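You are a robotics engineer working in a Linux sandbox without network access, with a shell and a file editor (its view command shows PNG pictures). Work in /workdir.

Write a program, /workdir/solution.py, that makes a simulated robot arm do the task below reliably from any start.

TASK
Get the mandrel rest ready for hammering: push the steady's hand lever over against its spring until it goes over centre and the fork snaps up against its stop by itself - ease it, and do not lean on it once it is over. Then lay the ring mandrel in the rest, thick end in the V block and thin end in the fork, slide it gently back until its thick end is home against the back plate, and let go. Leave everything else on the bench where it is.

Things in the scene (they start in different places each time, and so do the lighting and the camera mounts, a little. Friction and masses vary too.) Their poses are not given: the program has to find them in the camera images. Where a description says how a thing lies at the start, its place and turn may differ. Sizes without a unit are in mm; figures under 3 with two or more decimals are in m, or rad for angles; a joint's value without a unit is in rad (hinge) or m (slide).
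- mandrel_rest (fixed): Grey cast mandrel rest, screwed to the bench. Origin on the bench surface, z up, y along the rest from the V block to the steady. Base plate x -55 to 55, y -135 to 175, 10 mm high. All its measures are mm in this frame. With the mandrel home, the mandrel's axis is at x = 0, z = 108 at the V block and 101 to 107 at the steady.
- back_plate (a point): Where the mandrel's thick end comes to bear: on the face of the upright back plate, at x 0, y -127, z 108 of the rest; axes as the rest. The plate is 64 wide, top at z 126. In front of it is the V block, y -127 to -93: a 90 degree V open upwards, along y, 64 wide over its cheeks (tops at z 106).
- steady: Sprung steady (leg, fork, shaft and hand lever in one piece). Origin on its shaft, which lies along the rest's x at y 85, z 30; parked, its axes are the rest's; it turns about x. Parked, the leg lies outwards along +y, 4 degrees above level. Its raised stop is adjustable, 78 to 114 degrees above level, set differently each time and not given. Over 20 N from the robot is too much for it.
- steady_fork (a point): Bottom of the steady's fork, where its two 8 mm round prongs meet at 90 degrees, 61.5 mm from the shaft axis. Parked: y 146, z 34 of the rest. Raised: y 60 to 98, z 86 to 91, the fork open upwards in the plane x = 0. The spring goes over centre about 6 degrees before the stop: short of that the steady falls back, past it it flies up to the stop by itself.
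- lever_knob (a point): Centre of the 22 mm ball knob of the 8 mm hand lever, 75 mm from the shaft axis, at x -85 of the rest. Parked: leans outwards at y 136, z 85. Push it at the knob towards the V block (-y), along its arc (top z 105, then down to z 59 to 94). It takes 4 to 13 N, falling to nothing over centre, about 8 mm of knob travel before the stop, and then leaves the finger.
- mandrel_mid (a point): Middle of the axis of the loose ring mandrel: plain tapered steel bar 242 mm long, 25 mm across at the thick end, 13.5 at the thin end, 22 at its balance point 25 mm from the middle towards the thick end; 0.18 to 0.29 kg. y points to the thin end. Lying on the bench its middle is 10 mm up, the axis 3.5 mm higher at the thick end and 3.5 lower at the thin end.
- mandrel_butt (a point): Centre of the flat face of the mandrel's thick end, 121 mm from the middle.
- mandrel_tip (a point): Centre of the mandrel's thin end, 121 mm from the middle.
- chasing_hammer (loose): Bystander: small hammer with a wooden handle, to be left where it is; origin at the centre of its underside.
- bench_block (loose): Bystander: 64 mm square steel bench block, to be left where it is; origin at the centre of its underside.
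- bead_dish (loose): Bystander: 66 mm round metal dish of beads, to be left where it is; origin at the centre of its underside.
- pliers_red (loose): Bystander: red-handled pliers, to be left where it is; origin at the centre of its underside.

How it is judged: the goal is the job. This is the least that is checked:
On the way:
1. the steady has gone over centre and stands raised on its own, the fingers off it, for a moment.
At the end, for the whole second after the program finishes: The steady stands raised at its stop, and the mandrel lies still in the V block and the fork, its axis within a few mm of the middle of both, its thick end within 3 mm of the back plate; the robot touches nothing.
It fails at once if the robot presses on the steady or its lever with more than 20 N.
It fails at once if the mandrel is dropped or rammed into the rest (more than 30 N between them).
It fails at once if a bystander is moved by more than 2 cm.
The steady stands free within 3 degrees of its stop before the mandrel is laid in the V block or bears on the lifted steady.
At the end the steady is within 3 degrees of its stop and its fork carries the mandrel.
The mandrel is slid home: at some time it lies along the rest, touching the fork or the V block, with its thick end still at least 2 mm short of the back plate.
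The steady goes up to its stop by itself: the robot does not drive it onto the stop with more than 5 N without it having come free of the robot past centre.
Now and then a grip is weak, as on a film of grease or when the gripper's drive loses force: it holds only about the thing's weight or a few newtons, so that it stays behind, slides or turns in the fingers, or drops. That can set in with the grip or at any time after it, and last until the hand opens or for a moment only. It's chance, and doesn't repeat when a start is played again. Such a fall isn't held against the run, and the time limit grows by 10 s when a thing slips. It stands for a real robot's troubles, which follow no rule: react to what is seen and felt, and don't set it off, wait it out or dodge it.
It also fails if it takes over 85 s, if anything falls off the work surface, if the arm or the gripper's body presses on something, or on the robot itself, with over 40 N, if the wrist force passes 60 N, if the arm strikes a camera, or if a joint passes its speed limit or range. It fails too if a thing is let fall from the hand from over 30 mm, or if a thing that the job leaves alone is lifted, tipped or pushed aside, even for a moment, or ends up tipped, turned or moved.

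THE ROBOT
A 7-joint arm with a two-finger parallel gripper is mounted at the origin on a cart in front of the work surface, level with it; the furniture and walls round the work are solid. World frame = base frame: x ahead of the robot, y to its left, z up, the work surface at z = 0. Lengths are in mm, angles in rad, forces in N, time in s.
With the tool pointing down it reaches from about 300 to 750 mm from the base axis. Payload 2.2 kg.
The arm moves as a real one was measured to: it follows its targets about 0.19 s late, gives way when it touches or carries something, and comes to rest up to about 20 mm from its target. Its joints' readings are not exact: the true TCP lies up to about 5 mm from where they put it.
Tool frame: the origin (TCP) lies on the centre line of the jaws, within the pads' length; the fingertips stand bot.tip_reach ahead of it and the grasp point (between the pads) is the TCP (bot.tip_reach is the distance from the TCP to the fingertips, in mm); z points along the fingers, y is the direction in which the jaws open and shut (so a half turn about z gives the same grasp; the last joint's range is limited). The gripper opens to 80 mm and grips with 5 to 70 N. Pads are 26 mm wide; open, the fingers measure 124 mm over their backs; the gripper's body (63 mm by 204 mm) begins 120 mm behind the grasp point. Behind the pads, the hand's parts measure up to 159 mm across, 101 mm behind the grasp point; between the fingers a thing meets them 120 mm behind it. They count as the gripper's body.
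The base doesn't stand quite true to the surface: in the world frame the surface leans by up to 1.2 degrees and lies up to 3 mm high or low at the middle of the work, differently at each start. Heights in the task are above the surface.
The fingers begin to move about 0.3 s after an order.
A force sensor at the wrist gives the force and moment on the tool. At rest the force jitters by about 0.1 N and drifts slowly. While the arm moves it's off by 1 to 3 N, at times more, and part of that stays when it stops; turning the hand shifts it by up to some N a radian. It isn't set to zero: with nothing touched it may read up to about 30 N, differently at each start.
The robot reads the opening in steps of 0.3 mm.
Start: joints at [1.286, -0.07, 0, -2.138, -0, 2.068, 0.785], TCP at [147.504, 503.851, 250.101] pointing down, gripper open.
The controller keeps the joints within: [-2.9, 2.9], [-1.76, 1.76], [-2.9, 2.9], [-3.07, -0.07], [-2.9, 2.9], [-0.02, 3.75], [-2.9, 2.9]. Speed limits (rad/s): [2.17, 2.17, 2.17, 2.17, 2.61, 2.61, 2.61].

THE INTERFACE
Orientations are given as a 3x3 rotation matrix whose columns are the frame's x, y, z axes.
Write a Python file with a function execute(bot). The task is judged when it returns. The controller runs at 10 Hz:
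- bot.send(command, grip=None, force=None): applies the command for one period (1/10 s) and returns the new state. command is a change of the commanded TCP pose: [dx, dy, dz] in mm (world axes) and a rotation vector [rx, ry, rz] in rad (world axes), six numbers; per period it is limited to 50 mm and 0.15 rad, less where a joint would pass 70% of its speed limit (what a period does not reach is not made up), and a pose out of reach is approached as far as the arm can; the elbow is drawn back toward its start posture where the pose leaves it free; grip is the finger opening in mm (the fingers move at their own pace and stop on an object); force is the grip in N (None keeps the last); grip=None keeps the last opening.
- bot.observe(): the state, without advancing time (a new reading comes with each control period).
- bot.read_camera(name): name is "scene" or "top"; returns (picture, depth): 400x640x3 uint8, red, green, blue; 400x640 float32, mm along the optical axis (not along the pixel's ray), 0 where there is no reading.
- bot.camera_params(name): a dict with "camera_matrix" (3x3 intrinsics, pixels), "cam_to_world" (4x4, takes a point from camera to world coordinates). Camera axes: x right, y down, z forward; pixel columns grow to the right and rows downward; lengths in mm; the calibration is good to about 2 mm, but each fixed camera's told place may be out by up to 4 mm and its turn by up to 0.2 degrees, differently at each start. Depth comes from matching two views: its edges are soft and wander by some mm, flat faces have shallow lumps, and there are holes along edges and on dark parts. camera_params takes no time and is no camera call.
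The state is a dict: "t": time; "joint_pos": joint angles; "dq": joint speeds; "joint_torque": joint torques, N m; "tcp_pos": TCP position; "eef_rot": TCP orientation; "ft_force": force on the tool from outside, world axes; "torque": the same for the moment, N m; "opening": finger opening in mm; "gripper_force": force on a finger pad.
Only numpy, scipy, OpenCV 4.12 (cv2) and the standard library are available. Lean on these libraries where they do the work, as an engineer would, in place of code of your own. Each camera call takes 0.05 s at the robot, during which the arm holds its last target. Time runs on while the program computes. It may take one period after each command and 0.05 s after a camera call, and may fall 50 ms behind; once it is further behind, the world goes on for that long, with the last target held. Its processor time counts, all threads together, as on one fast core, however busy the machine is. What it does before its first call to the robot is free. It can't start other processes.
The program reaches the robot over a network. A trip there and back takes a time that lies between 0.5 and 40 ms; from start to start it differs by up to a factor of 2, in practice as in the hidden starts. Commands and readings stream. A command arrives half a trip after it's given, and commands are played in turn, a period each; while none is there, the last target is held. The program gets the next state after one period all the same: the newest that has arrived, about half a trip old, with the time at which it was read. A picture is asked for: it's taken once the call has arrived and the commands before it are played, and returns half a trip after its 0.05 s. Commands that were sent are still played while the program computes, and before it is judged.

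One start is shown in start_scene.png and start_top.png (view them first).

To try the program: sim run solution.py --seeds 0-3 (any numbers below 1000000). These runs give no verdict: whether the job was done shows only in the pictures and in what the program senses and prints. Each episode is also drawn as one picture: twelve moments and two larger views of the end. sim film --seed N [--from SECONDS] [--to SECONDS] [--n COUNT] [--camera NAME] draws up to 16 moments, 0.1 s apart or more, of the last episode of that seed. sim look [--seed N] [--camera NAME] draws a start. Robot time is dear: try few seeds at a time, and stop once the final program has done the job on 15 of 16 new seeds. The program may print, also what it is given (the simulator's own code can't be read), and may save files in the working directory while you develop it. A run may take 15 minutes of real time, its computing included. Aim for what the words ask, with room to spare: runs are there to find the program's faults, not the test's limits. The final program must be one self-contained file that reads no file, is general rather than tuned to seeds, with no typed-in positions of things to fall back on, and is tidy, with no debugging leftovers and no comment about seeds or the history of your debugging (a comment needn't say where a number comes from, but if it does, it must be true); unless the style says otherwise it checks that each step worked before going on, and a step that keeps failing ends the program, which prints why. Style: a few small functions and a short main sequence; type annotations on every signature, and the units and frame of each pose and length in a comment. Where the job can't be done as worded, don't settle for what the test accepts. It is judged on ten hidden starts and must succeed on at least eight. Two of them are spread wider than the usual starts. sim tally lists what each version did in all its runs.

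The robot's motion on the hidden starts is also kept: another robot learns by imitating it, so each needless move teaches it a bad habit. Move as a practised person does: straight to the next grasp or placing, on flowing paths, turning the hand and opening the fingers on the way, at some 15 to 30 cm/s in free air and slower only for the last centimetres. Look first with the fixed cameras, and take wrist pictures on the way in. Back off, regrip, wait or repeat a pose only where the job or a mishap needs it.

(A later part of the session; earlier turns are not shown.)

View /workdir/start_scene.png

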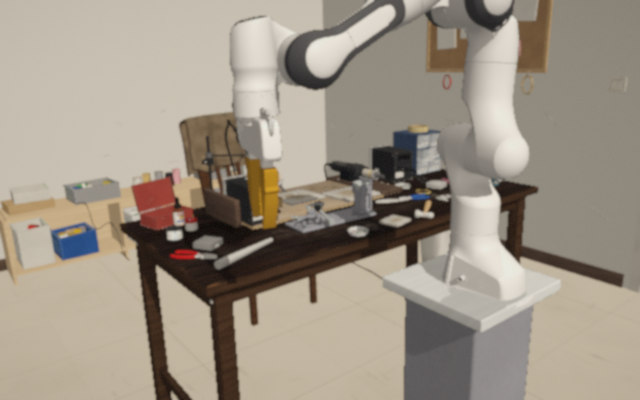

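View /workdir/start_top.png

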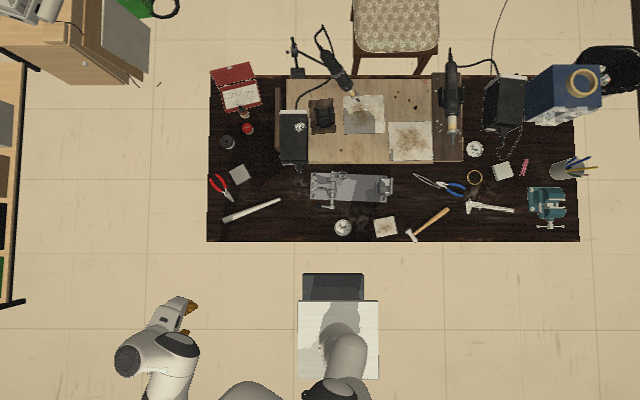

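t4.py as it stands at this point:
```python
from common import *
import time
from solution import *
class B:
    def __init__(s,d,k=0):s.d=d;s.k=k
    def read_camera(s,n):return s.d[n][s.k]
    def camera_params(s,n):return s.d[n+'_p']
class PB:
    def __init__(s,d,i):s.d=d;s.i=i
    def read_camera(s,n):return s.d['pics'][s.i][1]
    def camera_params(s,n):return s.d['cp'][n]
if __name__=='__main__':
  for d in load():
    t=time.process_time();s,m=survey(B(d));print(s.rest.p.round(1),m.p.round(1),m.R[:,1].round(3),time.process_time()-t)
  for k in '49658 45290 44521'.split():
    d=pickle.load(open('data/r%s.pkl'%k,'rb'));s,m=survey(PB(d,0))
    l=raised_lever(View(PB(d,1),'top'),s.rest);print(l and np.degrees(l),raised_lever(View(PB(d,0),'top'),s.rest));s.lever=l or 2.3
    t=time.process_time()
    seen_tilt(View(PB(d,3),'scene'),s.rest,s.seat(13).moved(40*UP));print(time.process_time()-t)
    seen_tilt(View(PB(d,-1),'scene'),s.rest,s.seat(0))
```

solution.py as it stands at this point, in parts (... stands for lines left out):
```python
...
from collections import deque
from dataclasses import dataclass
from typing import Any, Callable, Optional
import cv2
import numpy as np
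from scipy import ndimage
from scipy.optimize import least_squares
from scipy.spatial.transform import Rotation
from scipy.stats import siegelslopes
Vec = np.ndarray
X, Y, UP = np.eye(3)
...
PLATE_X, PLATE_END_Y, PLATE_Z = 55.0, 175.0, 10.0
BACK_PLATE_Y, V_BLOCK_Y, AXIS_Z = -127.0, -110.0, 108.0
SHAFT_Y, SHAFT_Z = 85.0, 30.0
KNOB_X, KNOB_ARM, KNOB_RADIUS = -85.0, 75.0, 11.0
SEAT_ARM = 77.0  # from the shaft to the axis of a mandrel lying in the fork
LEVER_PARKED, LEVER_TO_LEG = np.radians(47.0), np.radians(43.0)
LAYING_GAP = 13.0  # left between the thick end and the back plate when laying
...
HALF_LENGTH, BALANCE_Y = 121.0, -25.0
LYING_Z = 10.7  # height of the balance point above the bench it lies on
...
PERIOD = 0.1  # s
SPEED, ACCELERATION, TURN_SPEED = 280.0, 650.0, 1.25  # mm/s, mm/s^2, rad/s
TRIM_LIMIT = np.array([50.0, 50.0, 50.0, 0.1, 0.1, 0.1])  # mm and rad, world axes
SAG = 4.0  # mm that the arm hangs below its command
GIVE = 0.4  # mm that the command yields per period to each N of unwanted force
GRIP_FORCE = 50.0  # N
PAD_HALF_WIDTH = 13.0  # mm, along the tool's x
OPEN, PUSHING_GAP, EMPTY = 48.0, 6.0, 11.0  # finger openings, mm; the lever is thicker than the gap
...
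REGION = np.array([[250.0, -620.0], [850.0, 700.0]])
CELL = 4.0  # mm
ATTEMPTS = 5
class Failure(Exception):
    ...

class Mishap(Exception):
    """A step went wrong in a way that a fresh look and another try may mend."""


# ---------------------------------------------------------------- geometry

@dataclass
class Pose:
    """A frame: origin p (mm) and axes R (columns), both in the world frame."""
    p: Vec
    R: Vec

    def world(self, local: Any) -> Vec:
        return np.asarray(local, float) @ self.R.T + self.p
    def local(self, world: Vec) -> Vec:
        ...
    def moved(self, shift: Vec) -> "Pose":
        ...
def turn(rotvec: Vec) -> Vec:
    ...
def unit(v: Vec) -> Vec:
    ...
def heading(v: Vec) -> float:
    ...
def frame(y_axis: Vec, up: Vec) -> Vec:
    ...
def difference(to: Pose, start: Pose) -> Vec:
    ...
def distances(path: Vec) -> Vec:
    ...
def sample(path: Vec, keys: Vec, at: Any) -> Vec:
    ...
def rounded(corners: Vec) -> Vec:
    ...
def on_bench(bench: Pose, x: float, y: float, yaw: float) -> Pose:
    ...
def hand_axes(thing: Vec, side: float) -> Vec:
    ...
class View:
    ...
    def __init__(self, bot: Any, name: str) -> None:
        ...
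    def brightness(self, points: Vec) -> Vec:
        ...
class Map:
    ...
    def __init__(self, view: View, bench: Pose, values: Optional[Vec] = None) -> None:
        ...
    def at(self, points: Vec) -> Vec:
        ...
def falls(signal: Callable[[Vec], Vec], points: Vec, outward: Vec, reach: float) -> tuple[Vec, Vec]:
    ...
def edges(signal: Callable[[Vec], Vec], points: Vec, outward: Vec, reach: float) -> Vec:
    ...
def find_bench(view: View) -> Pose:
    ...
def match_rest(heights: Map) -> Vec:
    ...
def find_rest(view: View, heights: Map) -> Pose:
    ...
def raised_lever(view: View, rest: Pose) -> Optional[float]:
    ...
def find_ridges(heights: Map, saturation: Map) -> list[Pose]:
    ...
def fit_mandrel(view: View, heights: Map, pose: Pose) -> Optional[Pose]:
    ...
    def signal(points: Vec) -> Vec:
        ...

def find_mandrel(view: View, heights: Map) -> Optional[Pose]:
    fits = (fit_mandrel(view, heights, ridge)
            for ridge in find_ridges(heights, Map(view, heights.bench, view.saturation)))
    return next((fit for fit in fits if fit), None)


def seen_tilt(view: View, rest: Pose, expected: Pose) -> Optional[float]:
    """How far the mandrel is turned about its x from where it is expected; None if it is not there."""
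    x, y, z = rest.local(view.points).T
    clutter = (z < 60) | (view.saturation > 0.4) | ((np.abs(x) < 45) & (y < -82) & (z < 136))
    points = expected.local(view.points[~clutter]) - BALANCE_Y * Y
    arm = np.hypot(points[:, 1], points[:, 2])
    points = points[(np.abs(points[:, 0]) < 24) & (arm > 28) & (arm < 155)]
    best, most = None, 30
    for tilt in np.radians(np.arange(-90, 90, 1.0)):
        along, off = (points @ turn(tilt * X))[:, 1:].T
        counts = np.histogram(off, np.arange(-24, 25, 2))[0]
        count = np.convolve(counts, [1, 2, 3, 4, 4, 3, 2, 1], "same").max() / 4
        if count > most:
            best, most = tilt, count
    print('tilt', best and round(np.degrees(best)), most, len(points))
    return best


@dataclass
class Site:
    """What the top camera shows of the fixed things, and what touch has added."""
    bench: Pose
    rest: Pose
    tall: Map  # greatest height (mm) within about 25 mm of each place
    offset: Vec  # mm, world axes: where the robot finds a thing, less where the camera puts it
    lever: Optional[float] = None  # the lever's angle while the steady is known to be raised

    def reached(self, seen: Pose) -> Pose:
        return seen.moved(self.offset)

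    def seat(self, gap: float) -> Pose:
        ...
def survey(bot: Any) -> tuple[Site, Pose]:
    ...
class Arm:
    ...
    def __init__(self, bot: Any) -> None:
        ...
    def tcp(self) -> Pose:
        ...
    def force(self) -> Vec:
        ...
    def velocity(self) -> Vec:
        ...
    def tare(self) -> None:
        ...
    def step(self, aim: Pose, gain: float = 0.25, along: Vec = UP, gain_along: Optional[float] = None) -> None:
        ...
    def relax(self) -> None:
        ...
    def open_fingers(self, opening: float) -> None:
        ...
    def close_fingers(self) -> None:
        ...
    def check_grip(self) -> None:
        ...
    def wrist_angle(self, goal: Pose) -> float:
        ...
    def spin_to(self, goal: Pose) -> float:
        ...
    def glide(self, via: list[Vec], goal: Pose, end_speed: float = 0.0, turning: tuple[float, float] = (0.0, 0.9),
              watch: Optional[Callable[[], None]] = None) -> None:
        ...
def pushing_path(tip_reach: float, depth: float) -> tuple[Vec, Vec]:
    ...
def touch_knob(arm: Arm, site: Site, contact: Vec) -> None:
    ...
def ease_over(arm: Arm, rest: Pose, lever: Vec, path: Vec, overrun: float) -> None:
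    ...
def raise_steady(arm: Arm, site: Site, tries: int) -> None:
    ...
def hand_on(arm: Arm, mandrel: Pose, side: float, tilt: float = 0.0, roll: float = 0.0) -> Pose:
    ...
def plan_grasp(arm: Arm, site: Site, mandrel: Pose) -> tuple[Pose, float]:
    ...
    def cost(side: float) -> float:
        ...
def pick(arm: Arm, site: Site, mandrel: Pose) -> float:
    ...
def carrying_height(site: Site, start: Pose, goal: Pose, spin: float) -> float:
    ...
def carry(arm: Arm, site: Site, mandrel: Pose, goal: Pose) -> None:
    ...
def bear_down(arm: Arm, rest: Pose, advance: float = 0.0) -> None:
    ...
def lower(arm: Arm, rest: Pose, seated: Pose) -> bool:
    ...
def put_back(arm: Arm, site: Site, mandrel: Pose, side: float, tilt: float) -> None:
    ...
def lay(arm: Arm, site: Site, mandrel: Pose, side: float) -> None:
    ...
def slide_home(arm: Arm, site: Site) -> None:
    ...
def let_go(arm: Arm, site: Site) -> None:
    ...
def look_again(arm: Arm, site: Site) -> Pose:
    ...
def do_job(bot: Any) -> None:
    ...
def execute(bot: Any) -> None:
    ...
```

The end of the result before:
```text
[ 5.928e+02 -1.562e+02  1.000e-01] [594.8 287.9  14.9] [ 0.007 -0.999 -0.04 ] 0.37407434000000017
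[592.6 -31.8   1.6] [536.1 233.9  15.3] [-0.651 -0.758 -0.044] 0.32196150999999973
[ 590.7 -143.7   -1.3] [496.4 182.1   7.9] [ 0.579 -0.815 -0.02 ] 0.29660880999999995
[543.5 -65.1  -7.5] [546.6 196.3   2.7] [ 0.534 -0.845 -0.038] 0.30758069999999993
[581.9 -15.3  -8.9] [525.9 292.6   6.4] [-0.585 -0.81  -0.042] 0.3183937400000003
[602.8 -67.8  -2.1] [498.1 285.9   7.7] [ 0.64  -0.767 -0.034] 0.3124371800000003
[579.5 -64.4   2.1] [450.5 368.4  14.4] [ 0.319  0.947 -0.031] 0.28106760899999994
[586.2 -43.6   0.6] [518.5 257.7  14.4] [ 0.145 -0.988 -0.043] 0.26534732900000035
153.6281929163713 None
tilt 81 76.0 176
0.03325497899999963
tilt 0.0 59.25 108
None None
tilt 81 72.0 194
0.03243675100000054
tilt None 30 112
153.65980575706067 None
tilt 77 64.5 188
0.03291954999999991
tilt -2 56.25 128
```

```bash
cd /workdir; cat > v5.py <<'E'
from t4 import *
import sys
rows=[]
for k in sys.argv[2:]:
    d=pickle.load(open('data/r%s.pkl'%k,'rb'));s,m=survey(PB(d,0));r=[]
    for i in eval(sys.argv[1]):
        v=View(PB(d,i),'scene');P=s.rest.local(v.points);im=np.zeros((660,700,3),np.uint8)
        for p,sat in zip(P,v.saturation):
            if abs(p[0])<40:
                c=(0,255,255) if sat>.4 else (255,255,255) if abs(p[0])<24 else (255,100,0)
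                cv2.circle(im,(int(350-2*p[1]),int(520-2*p[2])),1,c,-1)
                if p[2]>100 and p[2]<170:cv2.circle(im,(int(350-2*p[1]),int(590-2*p[0])),1,c,-1)
        t=s.rest.local(d['pics'][i][2]['tcp_pos']);cv2.circle(im,(int(350-2*t[1]),int(520-2*t[2])),4,(0,0,255))
        for y in(-127,-93,115):cv2.line(im,(350-2*y,0),(350-2*y,660),(0,120,0))
        r.append(im)
    rows.append(np.hstack(r))
cv2.imwrite('a.png',np.vstack(rows))
E
python3 v5.py "[3,-1]" 49658 45290 44521
```

View /workdir/a.png

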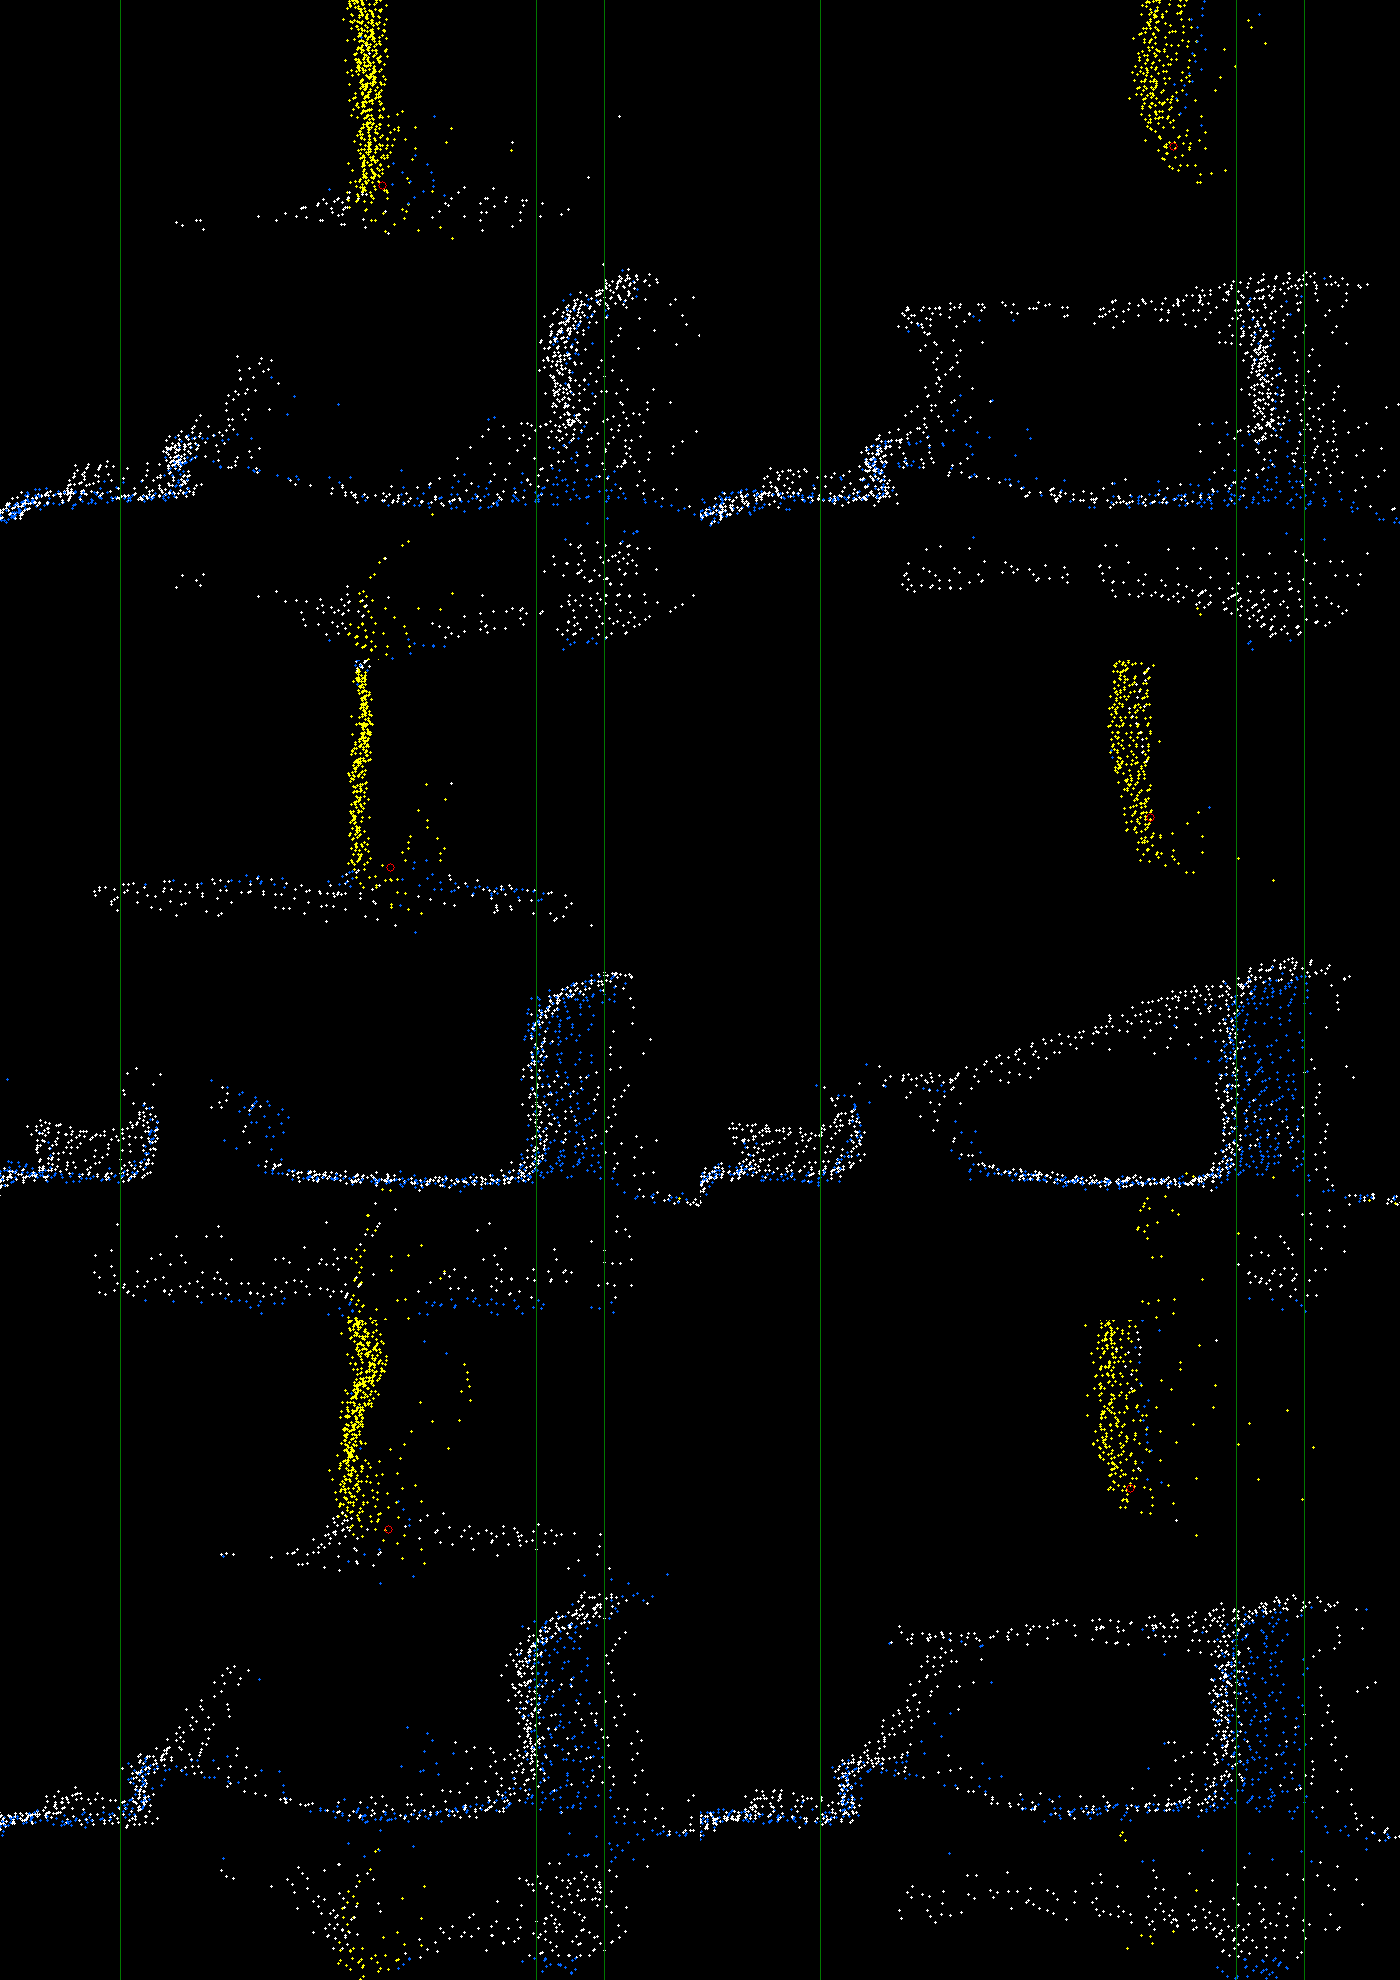

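```bash
cd /workdir; python3 - <<'E'
s=open('solution.py').read()
a=s.index('def seen_tilt');b=s.index('@dataclass\nclass Site')
s=s[:a]+'''def seen_tilt(view: View, rest: Pose, expected: Pose) -> Optional[float]:
    """How far the mandrel is turned about its x from where it is expected; None if it is not there."""
    x, y, z = rest.local(view.points).T
    clutter = (z < 50) | (view.saturation > 0.4) | ((y < -78) & (z < 136))  # bench, fingers, V block
    points, eye = (expected.local(p) - BALANCE_Y * Y for p in (view.points[~clutter], view.camera.p))
    points = points[np.abs(points[:, 0]) < 40]
    points += (eye - points) * (points[:, :1] / (points[:, :1] - eye[0]))  # depth is smeared along the rays
    radius = np.linalg.norm(points, axis=1)
    points = points[(radius > 25) & (radius < 155) & (points[:, 2] < 90)]
    best, longest = None, 6
    for tilt in np.radians(np.arange(-90, 90, 3.0)):
        along, off = (points @ turn(tilt * X))[:, 1:].T
        for shift in (-12, -6, 0, 6, 12):
            near = np.abs(off - shift) < 7
            length = len(np.unique(along[near] // 8)) + near.sum() / 100
            if length > longest:
                best, longest = (tilt, along, off, shift), length
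    if best is None:
        return None
    tilt, along, off, shift = best
    near = np.abs(off - shift) < 14
    print('tilt', np.degrees([tilt, tilt + np.arctan(np.polyfit(along[near], off[near], 1)[0])]).round(1), longest, shift)
    return tilt + np.arctan(np.polyfit(along[near], off[near], 1)[0])


'''+s[b:]
open('solution.py','w').write(s)
E
export OMP_NUM_THREADS=1 OPENBLAS_NUM_THREADS=1; python3 t4.py | tail -12;  cat solution.py rec.py > dev.py; sim run dev.py --seeds 0-3 | tee o.txt
```

```text
153.6281929163713 None
tilt [3.  1.7] 16.45 6
0.041214667000000205
tilt [3.  1.4] 20.75 0
None None
tilt [0.  0.7] 26.35 -6
0.03972711999999934
tilt [-27.  -16.7] 9.27 -12
153.65980575706067 None
tilt [3. 1.] 18.6 0
0.04038483899999967
tilt [0.  0.3] 16.74 0
seed 0: ran (22.23 s, 0.08 s of it while the program computed)
  peaks (forces smoothed over 0.04 s; joint_speed as a share of its limit): {'wrist_N': 8.05, 'joint_speed': 0.38}
  printed:
    knob [-1.1 -2.9  0.6] [ 1.8  2.  -1.5]
    4.0 aim4.0 s0.4 a47.3 push2.64 [ 1.3  2.4 -1.5] [-1.1  0.3  0.3] [-5.9 -0.1 11.5]
    4.1 aim8.5 s0.8 a47.6 push3.41 [ 1.8  3.  -2.5] [-1.2  0.3  0.4] [-5.3 -1.  11.2]
    4.2 aim13.0 s0.8 a47.6 push2.41 [ 0.5  2.2 -1.4] [-1.2  0.8  0.9] [-4.4 -2.9 10.6]
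    4.3 aim14.8 s2.9 a49.0 push3.53 [-0.5  3.1 -2.4] [-0.6  1.6  1.3] [-4.1 -5.6 10.3]
    4.4 aim16.9 s5.0 a50.4 push4.39 [-0.5  4.1 -1.9] [-0.1  1.7  1.7] [-4.2 -7.5 10.2]
    4.5 aim19.0 s7.4 a52.2 push5.27 [-0.9  5.1 -1.3] [-0.1  1.7  1.5] [-4.4 -9.9 10.6]
    4.6 aim21.4 s9.9 a53.9 push5.44 [-1.3  5.3 -1. ] [-0.   1.6  1.5] [ -4.8 -12.1  11.2]
    4.7 aim23.9 s12.8 a55.9 push5.52 [-1.3  5.5 -0.6] [-0.   1.4  1.6] [ -5.3 -14.3  11.9]
    4.8 aim26.8 s16.4 a58.5 push5.82 [-1.3  5.9 -0.4] [-0.1  1.3  1.8] [ -5.8 -16.1  12.6]
    4.9 aim30.4 s20.9 a61.6 push6.17 [-1.   6.3 -0.2] [-0.1  1.2  1.8] [ -6.3 -17.7  13.3]
    5.0 aim34.9 s25.7 a65.0 push5.77 [-0.7  5.8 -0.3] [-0.   1.1  2. ] [ -6.7 -18.6  13.8]
    5.1 aim39.4 s30.9 a68.8 push5.62 [-1.2  5.5 -1.3] [0.  1.1 2.1] [ -7.  -19.1  14.1]
    5.2 aim43.9 s36.5 a72.8 push5.69 [-0.2  5.7 -0.6] [0.  1.2 2.1] [ -7.4 -19.2  13.7]
    5.3 aim48.4 s41.2 a76.2 push6.03 [-0.4  6.1 -0.3] [0.1 0.9 2.3] [ -7.5 -19.   13.6]
    5.4 aim52.9 s45.5 a79.4 push5.74 [-0.3  5.8 -0.3] [0.1 0.6 2.5] [ -7.7 -18.6  13.6]
    5.5 aim57.4 s49.7 a82.5 push6.06 [-0.1  6.1 -0.4] [0.1 0.7 2.5] [ -7.8 -18.1  13.5]
    5.6 aim61.9 s53.6 a85.4 push6.09 [-0.4  6.1 -0.5] [0.1 0.6 2.5] [ -7.8 -17.9  13.3]
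    5.7 aim66.4 s57.4 a88.3 push6.11 [0.2 6.1 0.2] [0.2 0.5 2.6] [ -8.  -17.8  12.9]
    5.8 aim70.9 s61.2 a91.1 push6.15 [ 0.3  6.2 -0.2] [0.3 0.2 2.6] [ -8.  -18.   12.7]
    5.9 aim75.2 s65.7 a94.6 push6.18 [0.2 6.2 0.2] [0.3 0.3 2.6] [ -7.9 -18.3  12.3]
    6.0 aim79.7 s70.2 a98.0 push6.04 [-0.1  6.   0.6] [0.4 0.1 2.7] [ -7.8 -18.6  11.9]
    6.1 aim84.0 s75.0 a101.7 push5.92 [-0.4  5.9  0.8] [ 0.5 -0.2  2.7] [ -7.9 -18.6  11.5]
    6.2 aim88.3 s80.1 a105.7 push5.27 [-0.2  5.4  0.4] [ 0.5 -0.4  2.7] [ -8.1 -18.5  11. ]
    6.3 aim91.9 s85.2 a109.7 push4.72 [ 1.6  5.3 -0.8] [ 0.4 -0.6  2.9] [ -8.3 -17.4  10.6]
    6.4 aim95.1 s89.5 a113.2 push3.84 [ 3.1  5.4 -2.7] [ 0.2 -0.8  3.3] [ -7.7 -15.9   9.6]
    6.5 aim97.6 s92.0 a115.2 push3.31 [ 3.6  5.  -2.7] [ 0.  -1.2  3.6] [ -6.5 -13.7   8.1]
    6.6 aim99.8 s93.4 a116.3 push3.55 [ 3.9  5.2 -2.4] [-0.1 -1.3  3.7] [ -5.  -12.1   6.3]
    6.7 aim102.0 s94.1 a116.9 push4.00 [ 3.4  5.  -0.9] [-0.1 -1.3  3.3] [ -3.5 -11.6   4.1]
    6.8 aim104.3 s95.5 a118.0 push3.99 [2.6 4.3 0.4] [ 0.  -1.2  2.9] [ -2.1 -11.9   2.1]
    6.9 aim106.5 s98.3 a120.3 push3.89 [1.9 3.7 1.4] [ 0.2 -1.2  2.6] [ -1.1 -12.7   0.6]
    7.0 aim108.7 s102.5 a123.8 push3.05 [1.6 2.7 1.5] [ 0.4 -1.3  2.4] [ -0.3 -13.4  -0.5]
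    7.1 aim110.8 s107.7 a128.1 push2.65 [1.2 2.3 1.4] [ 0.5 -1.5  2.3] [  0.3 -13.4  -0.9]
    7.2 aim112.7 s113.2 a132.7 push0.82 [ 1.4  1.4 -0.3] [ 0.6 -1.7  2.3] [  0.7 -12.4  -0.8]
    7.3 aim114.0 s118.3 a137.0 push-0.24 [ 0.5 -0.4  0.1] [-0.2 -2.   2.3] [ 0.6 -9.   1.5]
    7.4 aim115.3 s121.3 a139.5 push-0.59 [ 0.  -0.4 -0.4] [-0.9 -2.2  2.3] [ 0.7 -5.8  3.7]
    7.5 aim116.7 s121.0 a139.2 push0.13 [0.3 0.1 0. ] [-1.  -1.6  1.9] [ 0.8 -3.2  5.4]
    7.6 aim118.0 s119.3 a137.8 push0.03 [ 0.  -0.   0.1] [-1.1 -0.5  0.7] [ 0.9 -1.4  6.5]
    7.7 aim119.3 s117.6 a136.4 push0.31 [-0.1  0.3  0.1] [-0.8  0.4 -0.4] [ 1.  -0.4  7.2]
    7.8 aim120.6 s116.6 a135.5 push0.31 [0.1 0.2 0.3] [-0.4  0.7 -0.9] [ 1.1 -0.3  7.4]
    7.9 aim122.0 s116.6 a135.5 push0.27 [-0.1  0.1  0.3] [ 0.3  0.6 -0.8] [ 1.2 -0.7  7.2]
    8.0 aim123.3 s117.2 a136.1 push0.35 [0.  0.3 0.2] [ 0.9  0.1 -0.4] [ 1.1 -1.4  6.8]
    8.1 aim124.6 s118.9 a137.5 push0.19 [-0.2 -0.   0.4] [ 1.1 -0.2  0.2] [ 1.  -2.1  6.2]
    8.2 aim126.0 s121.0 a139.2 push0.22 [-0.  -0.1  0.5] [ 1.  -0.5  0.6] [ 0.9 -2.8  5.6]
    8.3 aim127.3 s123.0 a141.0 push0.27 [-0.  -0.3  0.8] [ 0.6 -0.9  0.8] [ 0.8 -3.2  5.1]
    touch [ 2.2  4.8 -1.3] [-1.4  0.6  7.1]
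    lever 141.0595842444196
    grip 18.48 50.46300453353979
    height 189.39299 [  0. 168. 654. 685.]
    tilt [3.  1.7] 25.96 -6
    seat [1.6 2.1 2.6] [-0.1  1.5  3.8]
    home 16.1 [-1.2  7.7  5.5] 18.48
    tilt [ 0.  -0.3] 18.73 -6
    done: the steady is up and the mandrel is home
    key 47163
seed 1: ran (20.56 s, 0.08 s of it while the program computed)
  peaks (forces smoothed over 0.04 s; joint_speed as a share of its limit): {'wrist_N': 9.38, 'joint_speed': 0.42}
  printed:
    knob [ 2.5 -6.7 -0.6] [-0.6  2.4  0.3]
    3.7 aim4.0 s0.0 a47.0 push2.39 [-0.1  2.5  0.2] [ 2.5  0.  -0.6] [4.2 1.3 5.2]
    3.8 aim8.5 s0.0 a47.0 push3.83 [-0.6  4.   0.3] [ 2.5 -0.4 -0.6] [3.9 0.7 5.7]
    3.9 aim13.0 s0.0 a47.0 push3.31 [-1.   3.2 -0.9] [ 2.7 -0.2 -0.3] [ 3.3 -0.7  6.4]
    4.0 aim14.0 s0.8 a47.6 push4.76 [-2.   4.6 -1.1] [ 3.  -0.4 -0.2] [ 2.6 -3.1  6.6]
    4.1 aim14.8 s2.9 a49.0 push5.21 [-2.2  5.3 -0. ] [ 3.2 -0.5 -0.5] [ 1.4 -4.7  7.5]
    4.2 aim16.9 s5.4 a50.7 push4.95 [-1.9  5.  -0.4] [ 3.1 -0.4 -0.6] [ 0.2 -6.9  9.1]
    4.3 aim19.4 s8.7 a53.0 push5.04 [-1.6  5.1 -0.3] [ 3.  -0.4 -0.7] [-1.  -8.8 10.4]
    4.4 aim22.7 s12.8 a55.9 push4.60 [-0.9  4.7 -0.2] [ 2.9 -0.4 -0.6] [ -2.  -10.2  11.5]
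    4.5 aim26.8 s17.2 a59.0 push4.65 [ 0.1  4.6 -0.5] [ 2.8 -0.6 -0.5] [ -2.7 -11.1  12.3]
    4.6 aim31.2 s22.5 a62.8 push4.19 [ 1.   4.1 -1. ] [ 2.7 -0.3 -0.6] [ -3.  -11.4  12.7]
    4.7 aim35.7 s27.3 a66.2 push4.42 [ 1.9  4.2 -1.6] [ 2.5 -0.3 -0.6] [ -2.9 -11.4  12.8]
    4.8 aim40.2 s31.7 a69.3 push4.45 [ 2.3  4.2 -1.6] [ 2.4 -0.3 -0.6] [ -2.5 -11.3  12.5]
    4.9 aim44.7 s35.7 a72.2 push4.49 [ 2.2  4.2 -2.1] [ 2.3 -0.1 -0.6] [ -1.8 -11.1  12.3]
    5.0 aim49.2 s39.2 a74.8 push5.12 [ 1.8  4.9 -1.7] [ 2.4 -0.1 -0.6] [ -1.2 -11.2  11.9]
    5.1 aim53.2 s42.7 a77.4 push4.94 [ 2.1  4.7 -1.9] [ 2.4 -0.  -0.6] [ -0.8 -11.6  11.8]
    5.2 aim56.7 s46.3 a79.9 push5.67 [ 2.   5.3 -2.8] [ 2.4 -0.2 -0.5] [ -0.2 -12.2  11.7]
    5.3 aim60.3 s50.1 a82.8 push5.02 [ 1.6  4.7 -2.6] [ 2.4 -0.1 -0.4] [  0.3 -13.2  11.2]
    5.4 aim64.1 s54.0 a85.7 push5.11 [ 2.1  4.9 -3. ] [ 2.3  0.1 -0.3] [  0.7 -14.2  10.6]
    5.5 aim68.0 s57.8 a88.5 push5.22 [ 2.7  5.1 -3. ] [ 2.2  0.1 -0.1] [  1.2 -15.1   9.7]
    5.6 aim71.8 s61.6 a91.4 push5.31 [ 2.6  5.4 -3.8] [ 2.2 -0.1  0.1] [  2.  -15.9   8.6]
    5.7 aim75.6 s65.7 a94.6 push5.78 [ 1.6  6.  -2.2] [ 2.3  0.  -0.1] [  2.8 -16.6   7.1]
    5.8 aim79.7 s69.4 a97.4 push5.81 [ 1.1  6.  -0.9] [ 2.3 -0.2 -0.2] [  3.2 -17.2   6. ]
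    5.9 aim83.4 s73.5 a100.6 push6.05 [0.3 6.2 0. ] [ 2.4 -0.1 -0.3] [  3.3 -17.7   5.3]
    6.0 aim87.5 s77.9 a104.0 push5.77 [0.3 5.7 0.9] [ 2.4 -0.  -0.3] [  3.1 -18.2   4.9]
    6.1 aim91.9 s82.7 a107.7 push6.19 [0.4 6.2 0.8] [ 2.4  0.2 -0.2] [  3.  -18.6   4.6]
    6.2 aim96.4 s87.0 a111.2 push6.18 [0.8 6.3 0.9] [ 2.4 -0.1 -0.2] [  2.8 -18.8   4.1]
    6.3 aim100.9 s91.6 a114.9 push5.34 [0.9 5.9 0. ] [ 2.3 -0.1 -0.1] [  2.9 -18.7   3.6]
    6.4 aim104.9 s96.6 a118.9 push5.30 [2.1 5.8 0.4] [2.2 0.1 0.1] [  2.9 -17.7   2.9]
    6.5 aim108.9 s100.8 a122.3 push5.11 [2.1 5.7 0.5] [ 2.2 -0.   0. ] [  3.5 -17.2   2.1]
    6.6 aim112.7 s104.6 a125.5 push4.72 [2.  5.1 1. ] [ 2.2 -0.1  0. ] [  4.1 -16.4   1.4]
    6.7 aim116.2 s108.4 a128.6 push4.21 [2.1 4.2 1.5] [ 2.2 -0.1  0. ] [  4.6 -15.5   1. ]
    6.8 aim119.2 s112.2 a131.8 push3.92 [1.8 4.6 0.6] [ 2.3 -0.2  0. ] [  5.2 -14.7   0.9]
    6.9 aim122.0 s116.2 a135.2 push3.97 [1.6 3.9 1.5] [2.5 0.1 0.2] [  5.6 -13.8   0.3]
    7.0 aim124.7 s119.9 a138.4 push2.88 [1.8 3.  0.9] [2.6 0.  0.2] [  6.  -13.5  -0.2]
    7.1 aim126.8 s123.7 a141.5 push2.59 [1.4 2.7 0.9] [ 2.8 -0.   0.2] [  6.4 -11.8   0.6]
    7.2 aim128.8 s127.4 a144.7 push0.80 [1. 1. 0.] [ 2.7 -0.   0.3] [  6.6 -10.8   0.8]
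    7.3 aim130.1 s130.4 a147.3 push0.15 [-0.3 -0.1  0.4] [ 2.1 -0.5  0.4] [ 6.3 -8.2  3.1]
    7.4 aim131.4 s132.8 a149.3 push-0.10 [-0.5 -0.2  0.1] [ 0.7 -1.1  0.7] [ 6.  -6.6  4.4]
    touch [ 2.9  8.6 -7.2] [-2.2 -0.4  7.5]
    lever 157.0
    grip 18.48 50.872864067714545
    height 165.0 [  0. 138. 438. 448.]
    tilt [3.  3.4] 19.51 0
    seat [ 4.4 -1.2  4.1] [-0.4  0.1  4.2]
    home 14.5 [-2.2  8.3  6.7] 18.48
    tilt [0. 2.] 17.73 6
    done: the steady is up and the mandrel is home
    key 49658
seed 2: ran (20.52 s, 0.07 s of it while the program computed)
  peaks (forces smoothed over 0.04 s; joint_speed as a share of its limit): {'wrist_N': 8.33, 'joint_speed': 0.5}
  printed:
    knob [-2.5 -2.2  1.8] [ 1.2  2.8 -2.4]
    3.7 aim4.0 s1.2 a47.9 push3.32 [ 0.8  2.9 -2.5] [-2.5  0.8  0.9] [-6.5 -1.  11.7]
    3.8 aim8.5 s1.2 a47.9 push3.56 [ 0.4  3.4 -1.2] [-2.5  1.   0.7] [-5.9 -2.2 10.9]
    3.9 aim13.0 s1.2 a47.9 push2.97 [-0.   2.7 -1.8] [-2.4  1.2  1.3] [-5.4 -4.2 10.8]
    4.0 aim15.2 s2.9 a49.0 push4.04 [ 0.   3.5 -2.8] [-1.9  1.8  1.6] [-5.1 -7.2 10.4]
    4.1 aim16.9 s5.0 a50.4 push4.64 [-1.2  4.3 -2.2] [-1.7  1.8  1.8] [-4.9 -9.1 10.1]
    4.2 aim19.0 s7.4 a52.2 push5.39 [-1.6  5.2 -1.6] [-1.6  1.8  1.7] [ -5.2 -11.6  10.4]
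    4.3 aim21.4 s9.9 a53.9 push5.91 [-1.2  5.7 -1.4] [-1.6  1.6  1.7] [ -5.6 -14.   10.9]
    4.4 aim23.9 s12.8 a55.9 push6.23 [-2.   6.2 -0.9] [-1.6  1.5  1.8] [ -5.9 -16.1  11.4]
    4.5 aim26.8 s16.4 a58.5 push6.13 [-2.4  6.2 -0.2] [-1.6  1.4  1.8] [ -6.5 -18.   12.1]
    4.6 aim30.4 s20.9 a61.6 push6.21 [-1.6  6.3 -0.2] [-1.6  1.5  1.8] [ -7.3 -19.6  12.9]
    4.7 aim34.9 s25.7 a65.0 push6.28 [-0.9  6.4 -0. ] [-1.6  1.4  2. ] [ -7.7 -20.6  13.4]
    4.8 aim39.4 s30.9 a68.8 push6.55 [-0.9  6.6 -0.5] [-1.5  1.3  2.2] [ -7.9 -21.1  13.8]
    4.9 aim43.9 s36.5 a72.8 push6.11 [-1.4  6.  -0.9] [-1.5  1.2  2.3] [ -8.1 -21.2  13.9]
    5.0 aim48.4 s41.6 a76.5 push6.18 [-1.2  6.  -1.3] [-1.4  0.9  2.5] [ -8.5 -21.   13.6]
    5.1 aim52.9 s46.3 a79.9 push5.66 [-0.9  5.6 -0.8] [-1.4  0.7  2.7] [ -8.8 -20.6  13.2]
    5.2 aim57.4 s50.5 a83.1 push6.12 [-0.6  6.1 -0.8] [-1.3  0.6  2.7] [ -9.  -20.   12.7]
    5.3 aim61.9 s54.4 a86.0 push6.09 [-0.6  6.1 -0.6] [-1.3  0.5  2.7] [ -9.1 -19.5  12.3]
    5.4 aim66.4 s58.2 a88.8 push6.30 [-0.8  6.3  0.1] [-1.2  0.5  2.7] [ -9.2 -19.2  11.8]
    5.5 aim70.9 s62.0 a91.7 push6.05 [-1.1  6.   0.2] [-1.1  0.3  2.8] [ -9.3 -19.1  11.6]
    5.6 aim75.4 s66.1 a94.8 push5.88 [-0.7  5.9  0.5] [-1.   0.1  2.8] [ -9.6 -19.2  11.3]
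    5.7 aim79.9 s70.9 a98.6 push5.20 [-0.2  5.1  0.8] [-1.   0.   2.8] [ -9.8 -19.4  10.9]
    5.8 aim83.2 s76.1 a102.6 push5.27 [-0.2  5.2  0.8] [-0.9 -0.1  2.9] [ -9.8 -17.4  10.9]
    5.9 aim86.5 s80.8 a106.3 push3.71 [-0.2  3.8  0.1] [-0.8 -0.5  3. ] [ -9.7 -17.3  10.4]
    6.0 aim88.8 s84.8 a109.5 push4.37 [-0.1  4.3  0.9] [-0.8 -0.6  2.9] [ -9.7 -14.7  10.3]
    6.1 aim91.2 s87.7 a111.7 push3.45 [0.5 3.6 0.4] [-0.8 -0.7  3. ] [ -9.7 -14.2   9.9]
    6.2 aim93.4 s89.5 a113.2 push3.45 [1.1 3.6 0.3] [-0.8 -0.7  3.1] [ -9.4 -13.3   9.4]
    6.3 aim95.5 s90.9 a114.3 push3.22 [1.4 3.5 0. ] [-0.9 -0.7  3.1] [ -8.9 -13.    8.6]
    6.4 aim97.6 s92.3 a115.5 push3.12 [ 1.4  3.5 -0.1] [-1.  -1.1  3.1] [ -8.2 -12.5   7.8]
    6.5 aim99.6 s94.5 a117.2 push2.65 [ 2.2  3.1 -0.3] [-1.2 -1.2  3.3] [ -7.5 -12.3   6.8]
    6.6 aim101.5 s96.9 a119.2 push2.16 [ 1.2  2.7 -0.4] [-1.5 -1.4  3.5] [ -6.5 -11.6   5.9]
    6.7 aim103.1 s99.4 a121.2 push1.94 [ 1.7  2.5 -0.4] [-1.9 -1.7  3.7] [ -5.9 -10.7   5.2]
    6.8 aim104.7 s101.8 a123.2 push1.69 [1.1 1.7 0.4] [-2.3 -1.9  3.9] [ -4.9 -10.1   4.2]
    6.9 aim106.2 s103.9 a124.9 push1.48 [0.5 1.3 0.7] [-2.9 -2.2  4. ] [-4.2 -9.4  3.8]
    7.0 aim107.7 s106.0 a126.6 push1.09 [0.1 0.9 0.6] [-3.4 -2.3  3.9] [-3.9 -8.7  3.6]
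    7.1 aim109.1 s108.0 a128.4 push0.71 [0.4 0.5 0.5] [-3.9 -2.4  3.7] [-3.4 -7.7  3.6]
    7.2 aim110.4 s110.1 a130.1 push0.02 [-0.5 -0.2  0.3] [-4.7 -2.4  3.4] [-3.  -6.6  3.8]
    7.3 aim111.7 s111.8 a131.5 push-0.17 [-0.5  0.  -0.3] [-5.2 -2.1  3.1] [-2.4 -5.   4.4]
    7.4 aim113.0 s112.5 a132.1 push-0.05 [-0.2 -0.1  0. ] [-5.1 -1.9  2.6] [-1.8 -3.9  4.7]
    7.5 aim114.3 s112.5 a132.1 push-0.01 [-0.2 -0.1  0.2] [-4.6 -1.6  2.2] [-1.2 -3.3  4.7]
    7.6 aim115.6 s112.5 a132.1 push-0.05 [-0.3 -0.1  0. ] [-3.9 -1.4  1.9] [-0.6 -2.9  4.6]
    7.7 aim116.9 s113.2 a132.7 push-0.12 [-0.4 -0.1 -0.1] [-3.3 -1.1  1.7] [-0.2 -2.9  4.2]
    7.8 aim118.2 s114.2 a133.5 push-0.25 [-0.3 -0.4  0.1] [-2.7 -1.1  1.5] [ 0.2 -3.1  3.8]
    7.9 aim119.5 s115.9 a134.9 push-0.10 [-0.4 -0.3  0.2] [-2.3 -1.   1.3] [ 0.6 -3.2  3.4]
    touch [3.2 0.8 2.8] [-1.6  1.1  6.4]
    lever 140.22869332775093
    grip 18.48 50.48052328705221
    height 165.0 [  0. 148. 452. 463.]
    tilt [3.  1.7] 27.04 -12
    seat [3.1 1.3 3.7] [-1.8  0.1  5.9]
    home 18.1 [-0.1  8.4  3.1] 18.48
    tilt [0.  0.8] 20.79 -12
    done: the steady is up and the mandrel is home
    key 45290
seed 3: ran (22.33 s, 0.08 s of it while the program computed)
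  peaks (forces smoothed over 0.04 s; joint_speed as a share of its limit): {'wrist_N': 8.73, 'joint_speed': 0.43}
  printed:
    knob [ 4.5  1.2 -3. ] [-0.1  3.5  0.6]
    3.7 aim4.0 s0.0 a47.0 push3.28 [0.1 3.5 0.6] [ 4.5  0.  -3. ] [3.9 2.5 7. ]
    3.8 aim8.5 s0.0 a47.0 push3.18 [-0.2  3.1 -0.7] [ 4.6  0.1 -2.8] [3.4 2.2 7.9]
    3.9 aim13.0 s0.0 a47.0 push3.23 [-0.4  2.9 -1.9] [ 4.8  0.1 -2. ] [2.8 0.8 8.5]
    4.0 aim14.0 s0.0 a47.0 push3.53 [-0.4  3.1 -2.4] [ 4.9 -0.4 -0.3] [ 2.  -1.5  8.5]
    4.1 aim14.0 s2.9 a49.0 push3.81 [ 0.   3.3 -2.7] [ 4.8 -0.2 -0.4] [ 1.3 -3.5  8.9]
    4.2 aim16.9 s5.4 a50.7 push4.19 [ 0.2  3.9 -2. ] [ 4.8 -0.5 -0.3] [ 0.7 -6.   9.3]
    4.3 aim19.4 s8.3 a52.7 push4.29 [-0.6  4.  -1.8] [ 4.9 -0.4 -0.6] [ 0.2 -8.   9.8]
    4.4 aim22.3 s11.1 a54.7 push4.93 [-0.6  4.8 -1.1] [ 4.9 -0.4 -0.7] [-0.6 -9.4 10.2]
    4.5 aim25.1 s14.4 a57.0 push5.33 [-0.4  5.2 -1.3] [ 4.8 -0.6 -0.7] [ -1.5 -10.7  10.9]
    4.6 aim28.4 s18.5 a59.9 push5.65 [ 0.   5.5 -1.4] [ 4.7 -0.7 -0.8] [ -2.2 -11.8  11.4]
    4.7 aim32.5 s22.9 a63.0 push5.42 [ 0.9  5.2 -1.8] [ 4.6 -0.6 -0.9] [ -2.8 -12.7  11.8]
    4.8 aim36.9 s27.3 a66.2 push5.71 [ 1.4  5.4 -2.1] [ 4.5 -0.7 -1. ] [ -2.9 -13.2  11.8]
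    4.9 aim41.3 s32.1 a69.6 push5.43 [ 1.5  5.1 -2.2] [ 4.3 -0.6 -1.1] [ -2.9 -13.4  11.7]
    5.0 aim45.8 s36.5 a72.8 push5.54 [ 2.7  5.2 -2.2] [ 4.1 -0.6 -1.2] [ -2.8 -13.4  11.4]
    5.1 aim50.3 s40.8 a75.9 push5.71 [ 2.9  5.4 -1.9] [ 3.9 -0.3 -1.3] [ -2.2 -13.5  11.2]
    5.2 aim54.8 s44.7 a78.8 push5.56 [ 2.9  5.4 -1.6] [ 3.9 -0.3 -1.4] [ -1.5 -13.7  11.1]
    5.3 aim58.7 s48.6 a81.7 push5.91 [ 2.4  5.7 -1.8] [ 3.9 -0.3 -1.4] [ -0.8 -14.   11.1]
    5.4 aim62.6 s52.4 a84.5 push5.88 [ 2.8  5.7 -2.1] [ 3.9 -0.3 -1.3] [ -0.3 -14.5  11. ]
    5.5 aim66.4 s56.3 a87.4 push5.95 [ 3.2  5.8 -3.6] [ 3.8 -0.4 -1.2] [  0.3 -15.2  10.7]
    5.6 aim70.3 s60.4 a90.5 push5.65 [ 3.   5.7 -3.4] [ 3.7 -0.1 -1.1] [  1.1 -15.9   9.5]
    5.7 aim74.4 s64.2 a93.4 push6.08 [ 3.1  6.3 -3.4] [ 3.6 -0.2 -0.8] [  1.9 -16.5   8.3]
    5.8 aim78.2 s68.3 a96.6 push5.56 [ 2.7  6.  -3.8] [ 3.6  0.1 -0.8] [  2.7 -17.    6.9]
    5.9 aim82.2 s72.0 a99.4 push6.26 [ 2.5  6.7 -2.1] [ 3.7 -0.  -1. ] [  3.4 -16.6   5.3]
    6.0 aim86.0 s75.7 a102.3 push6.07 [ 1.5  6.4 -0.7] [ 3.7 -0.  -1.1] [  3.9 -17.    4.1]
    6.1 aim89.7 s79.8 a105.4 push5.97 [1.2 6.2 0. ] [ 3.8  0.3 -1.2] [  4.1 -17.6   3.3]
    6.2 aim93.7 s83.7 a108.6 push6.38 [0.6 6.4 0.9] [ 3.8  0.1 -1.3] [  4.1 -18.1   2.7]
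    6.3 aim97.7 s88.4 a112.3 push5.80 [1.2 6.2 0.1] [ 3.8  0.2 -1.3] [  3.9 -18.6   2.2]
    6.4 aim101.7 s93.4 a116.3 push5.41 [1.8 6.  0.1] [ 3.8  0.4 -1.2] [  3.9 -18.6   1.4]
    6.5 aim105.5 s98.0 a120.1 push5.05 [1.9 5.7 0.2] [ 3.8  0.3 -1.2] [  4.2 -18.    0.7]
    6.6 aim109.0 s102.5 a123.8 push4.97 [2.4 5.7 0.5] [ 3.8  0.4 -1.2] [  4.5 -16.9   0.3]
    6.7 aim112.5 s106.7 a127.2 push4.23 [2.5 4.9 0.5] [ 3.8  0.5 -1.2] [  5.  -16.   -0.3]
    6.8 aim115.3 s110.4 a130.4 push3.43 [ 2.2  4.5 -0. ] [ 3.8  0.7 -1.1] [  5.5 -14.2  -0.1]
    6.9 aim117.6 s113.5 a132.9 push3.20 [2.3 3.8 0.5] [ 3.8  0.6 -1.1] [  5.9 -12.3   0.2]
    7.0 aim119.8 s115.9 a134.9 push2.54 [2.3 2.8 0.7] [ 3.9  0.7 -1.1] [  6.4 -11.3   0.2]
    7.1 aim121.7 s117.9 a136.7 push2.44 [2.1 2.9 0.4] [ 3.9  0.9 -1.1] [  6.8 -10.1   0.7]
    7.2 aim123.5 s119.6 a138.1 push2.26 [2.2 2.5 0.5] [ 3.9  0.8 -1.1] [ 7.2 -9.6  0.5]
    7.3 aim125.2 s121.6 a139.8 push2.12 [1.5 2.1 0.7] [ 4.   1.  -0.9] [ 7.7 -9.3  0.4]
    7.4 aim126.9 s123.7 a141.5 push1.77 [1.2 2.  0.4] [ 4.   1.1 -0.9] [ 7.8 -9.   0.4]
    7.5 aim128.5 s125.7 a143.3 push1.43 [1.7 1.7 0.2] [ 4.   0.9 -1. ] [ 7.7 -8.5  0.5]
    7.6 aim130.0 s128.4 a145.5 push0.91 [ 1.3  1.4 -0.2] [ 4.   1.1 -0.8] [ 7.3 -8.1  1. ]
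    7.7 aim131.3 s130.4 a147.3 push0.27 [ 1.   0.8 -0.6] [ 3.8  0.9 -0.9] [ 6.8 -7.4  1.9]
    7.8 aim132.6 s132.8 a149.3 push-0.21 [ 0.1 -0.2 -0.1] [ 2.9  0.4 -0.3] [ 6.3 -6.4  3. ]
    7.9 aim133.9 s134.1 a150.4 push0.10 [0.2 0.  0.1] [ 2.4 -0.7  0.4] [ 6.  -5.3  4.1]
    8.0 aim135.2 s134.8 a151.0 push0.19 [0.2 0.1 0.1] [ 2.4 -1.1  1. ] [ 5.7 -4.6  4.6]
    8.1 aim136.5 s134.5 a150.7 push0.11 [0.1 0.1 0. ] [ 2.8 -1.4  0.8] [ 5.4 -3.9  5. ]
    8.2 aim137.9 s134.5 a150.7 push0.03 [ 0.2  0.1 -0.1] [ 3.3 -1.3  0.9] [ 5.1 -3.6  5.1]
    8.3 aim139.2 s134.8 a151.0 push0.07 [ 0.3 -0.   0.1] [ 3.7 -1.3  1. ] [ 4.7 -3.5  4.9]
    8.4 aim140.5 s135.8 a151.9 push0.25 [0.4 0.2 0.1] [ 3.8 -1.4  1.1] [ 4.2 -3.7  4.4]
    8.5 aim141.8 s137.2 a153.0 push0.80 [0.4 0.5 0.6] [ 3.5 -1.5  1. ] [ 3.8 -3.9  3.9]
    8.6 aim143.1 s137.9 a153.6 push2.49 [0.2 1.6 2. ] [ 3.6 -1.5  0.9] [ 3.4 -4.   3.4]
    touch [-0.1  5.5 -0.1] [-2.7 -0.3  9.5]
    lever 149.9100725562024
    grip 18.216000000000005 50.56498411339163
    height 165.0 [  0. 145. 525. 535.]
    tilt [3.  2.4] 19.79 0
    seat [2.9 1.5 1.8] [ 0.2 -0.   3.3]
    home 13.0 [-2.1  7.6  6.3] 18.216000000000005
    tilt [0.  0.3] 19.87 0
    done: the steady is up and the mandrel is home
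    key 44521
seed 0 drawn, picture: /workdir/pics/film_19_0.png
seed 1 drawn, picture: /workdir/pics/film_19_1.png
seed 2 drawn, picture: /workdir/pics/film_19_2.png
seed 3 drawn, picture: /workdir/pics/film_19_3.png
4 run
```

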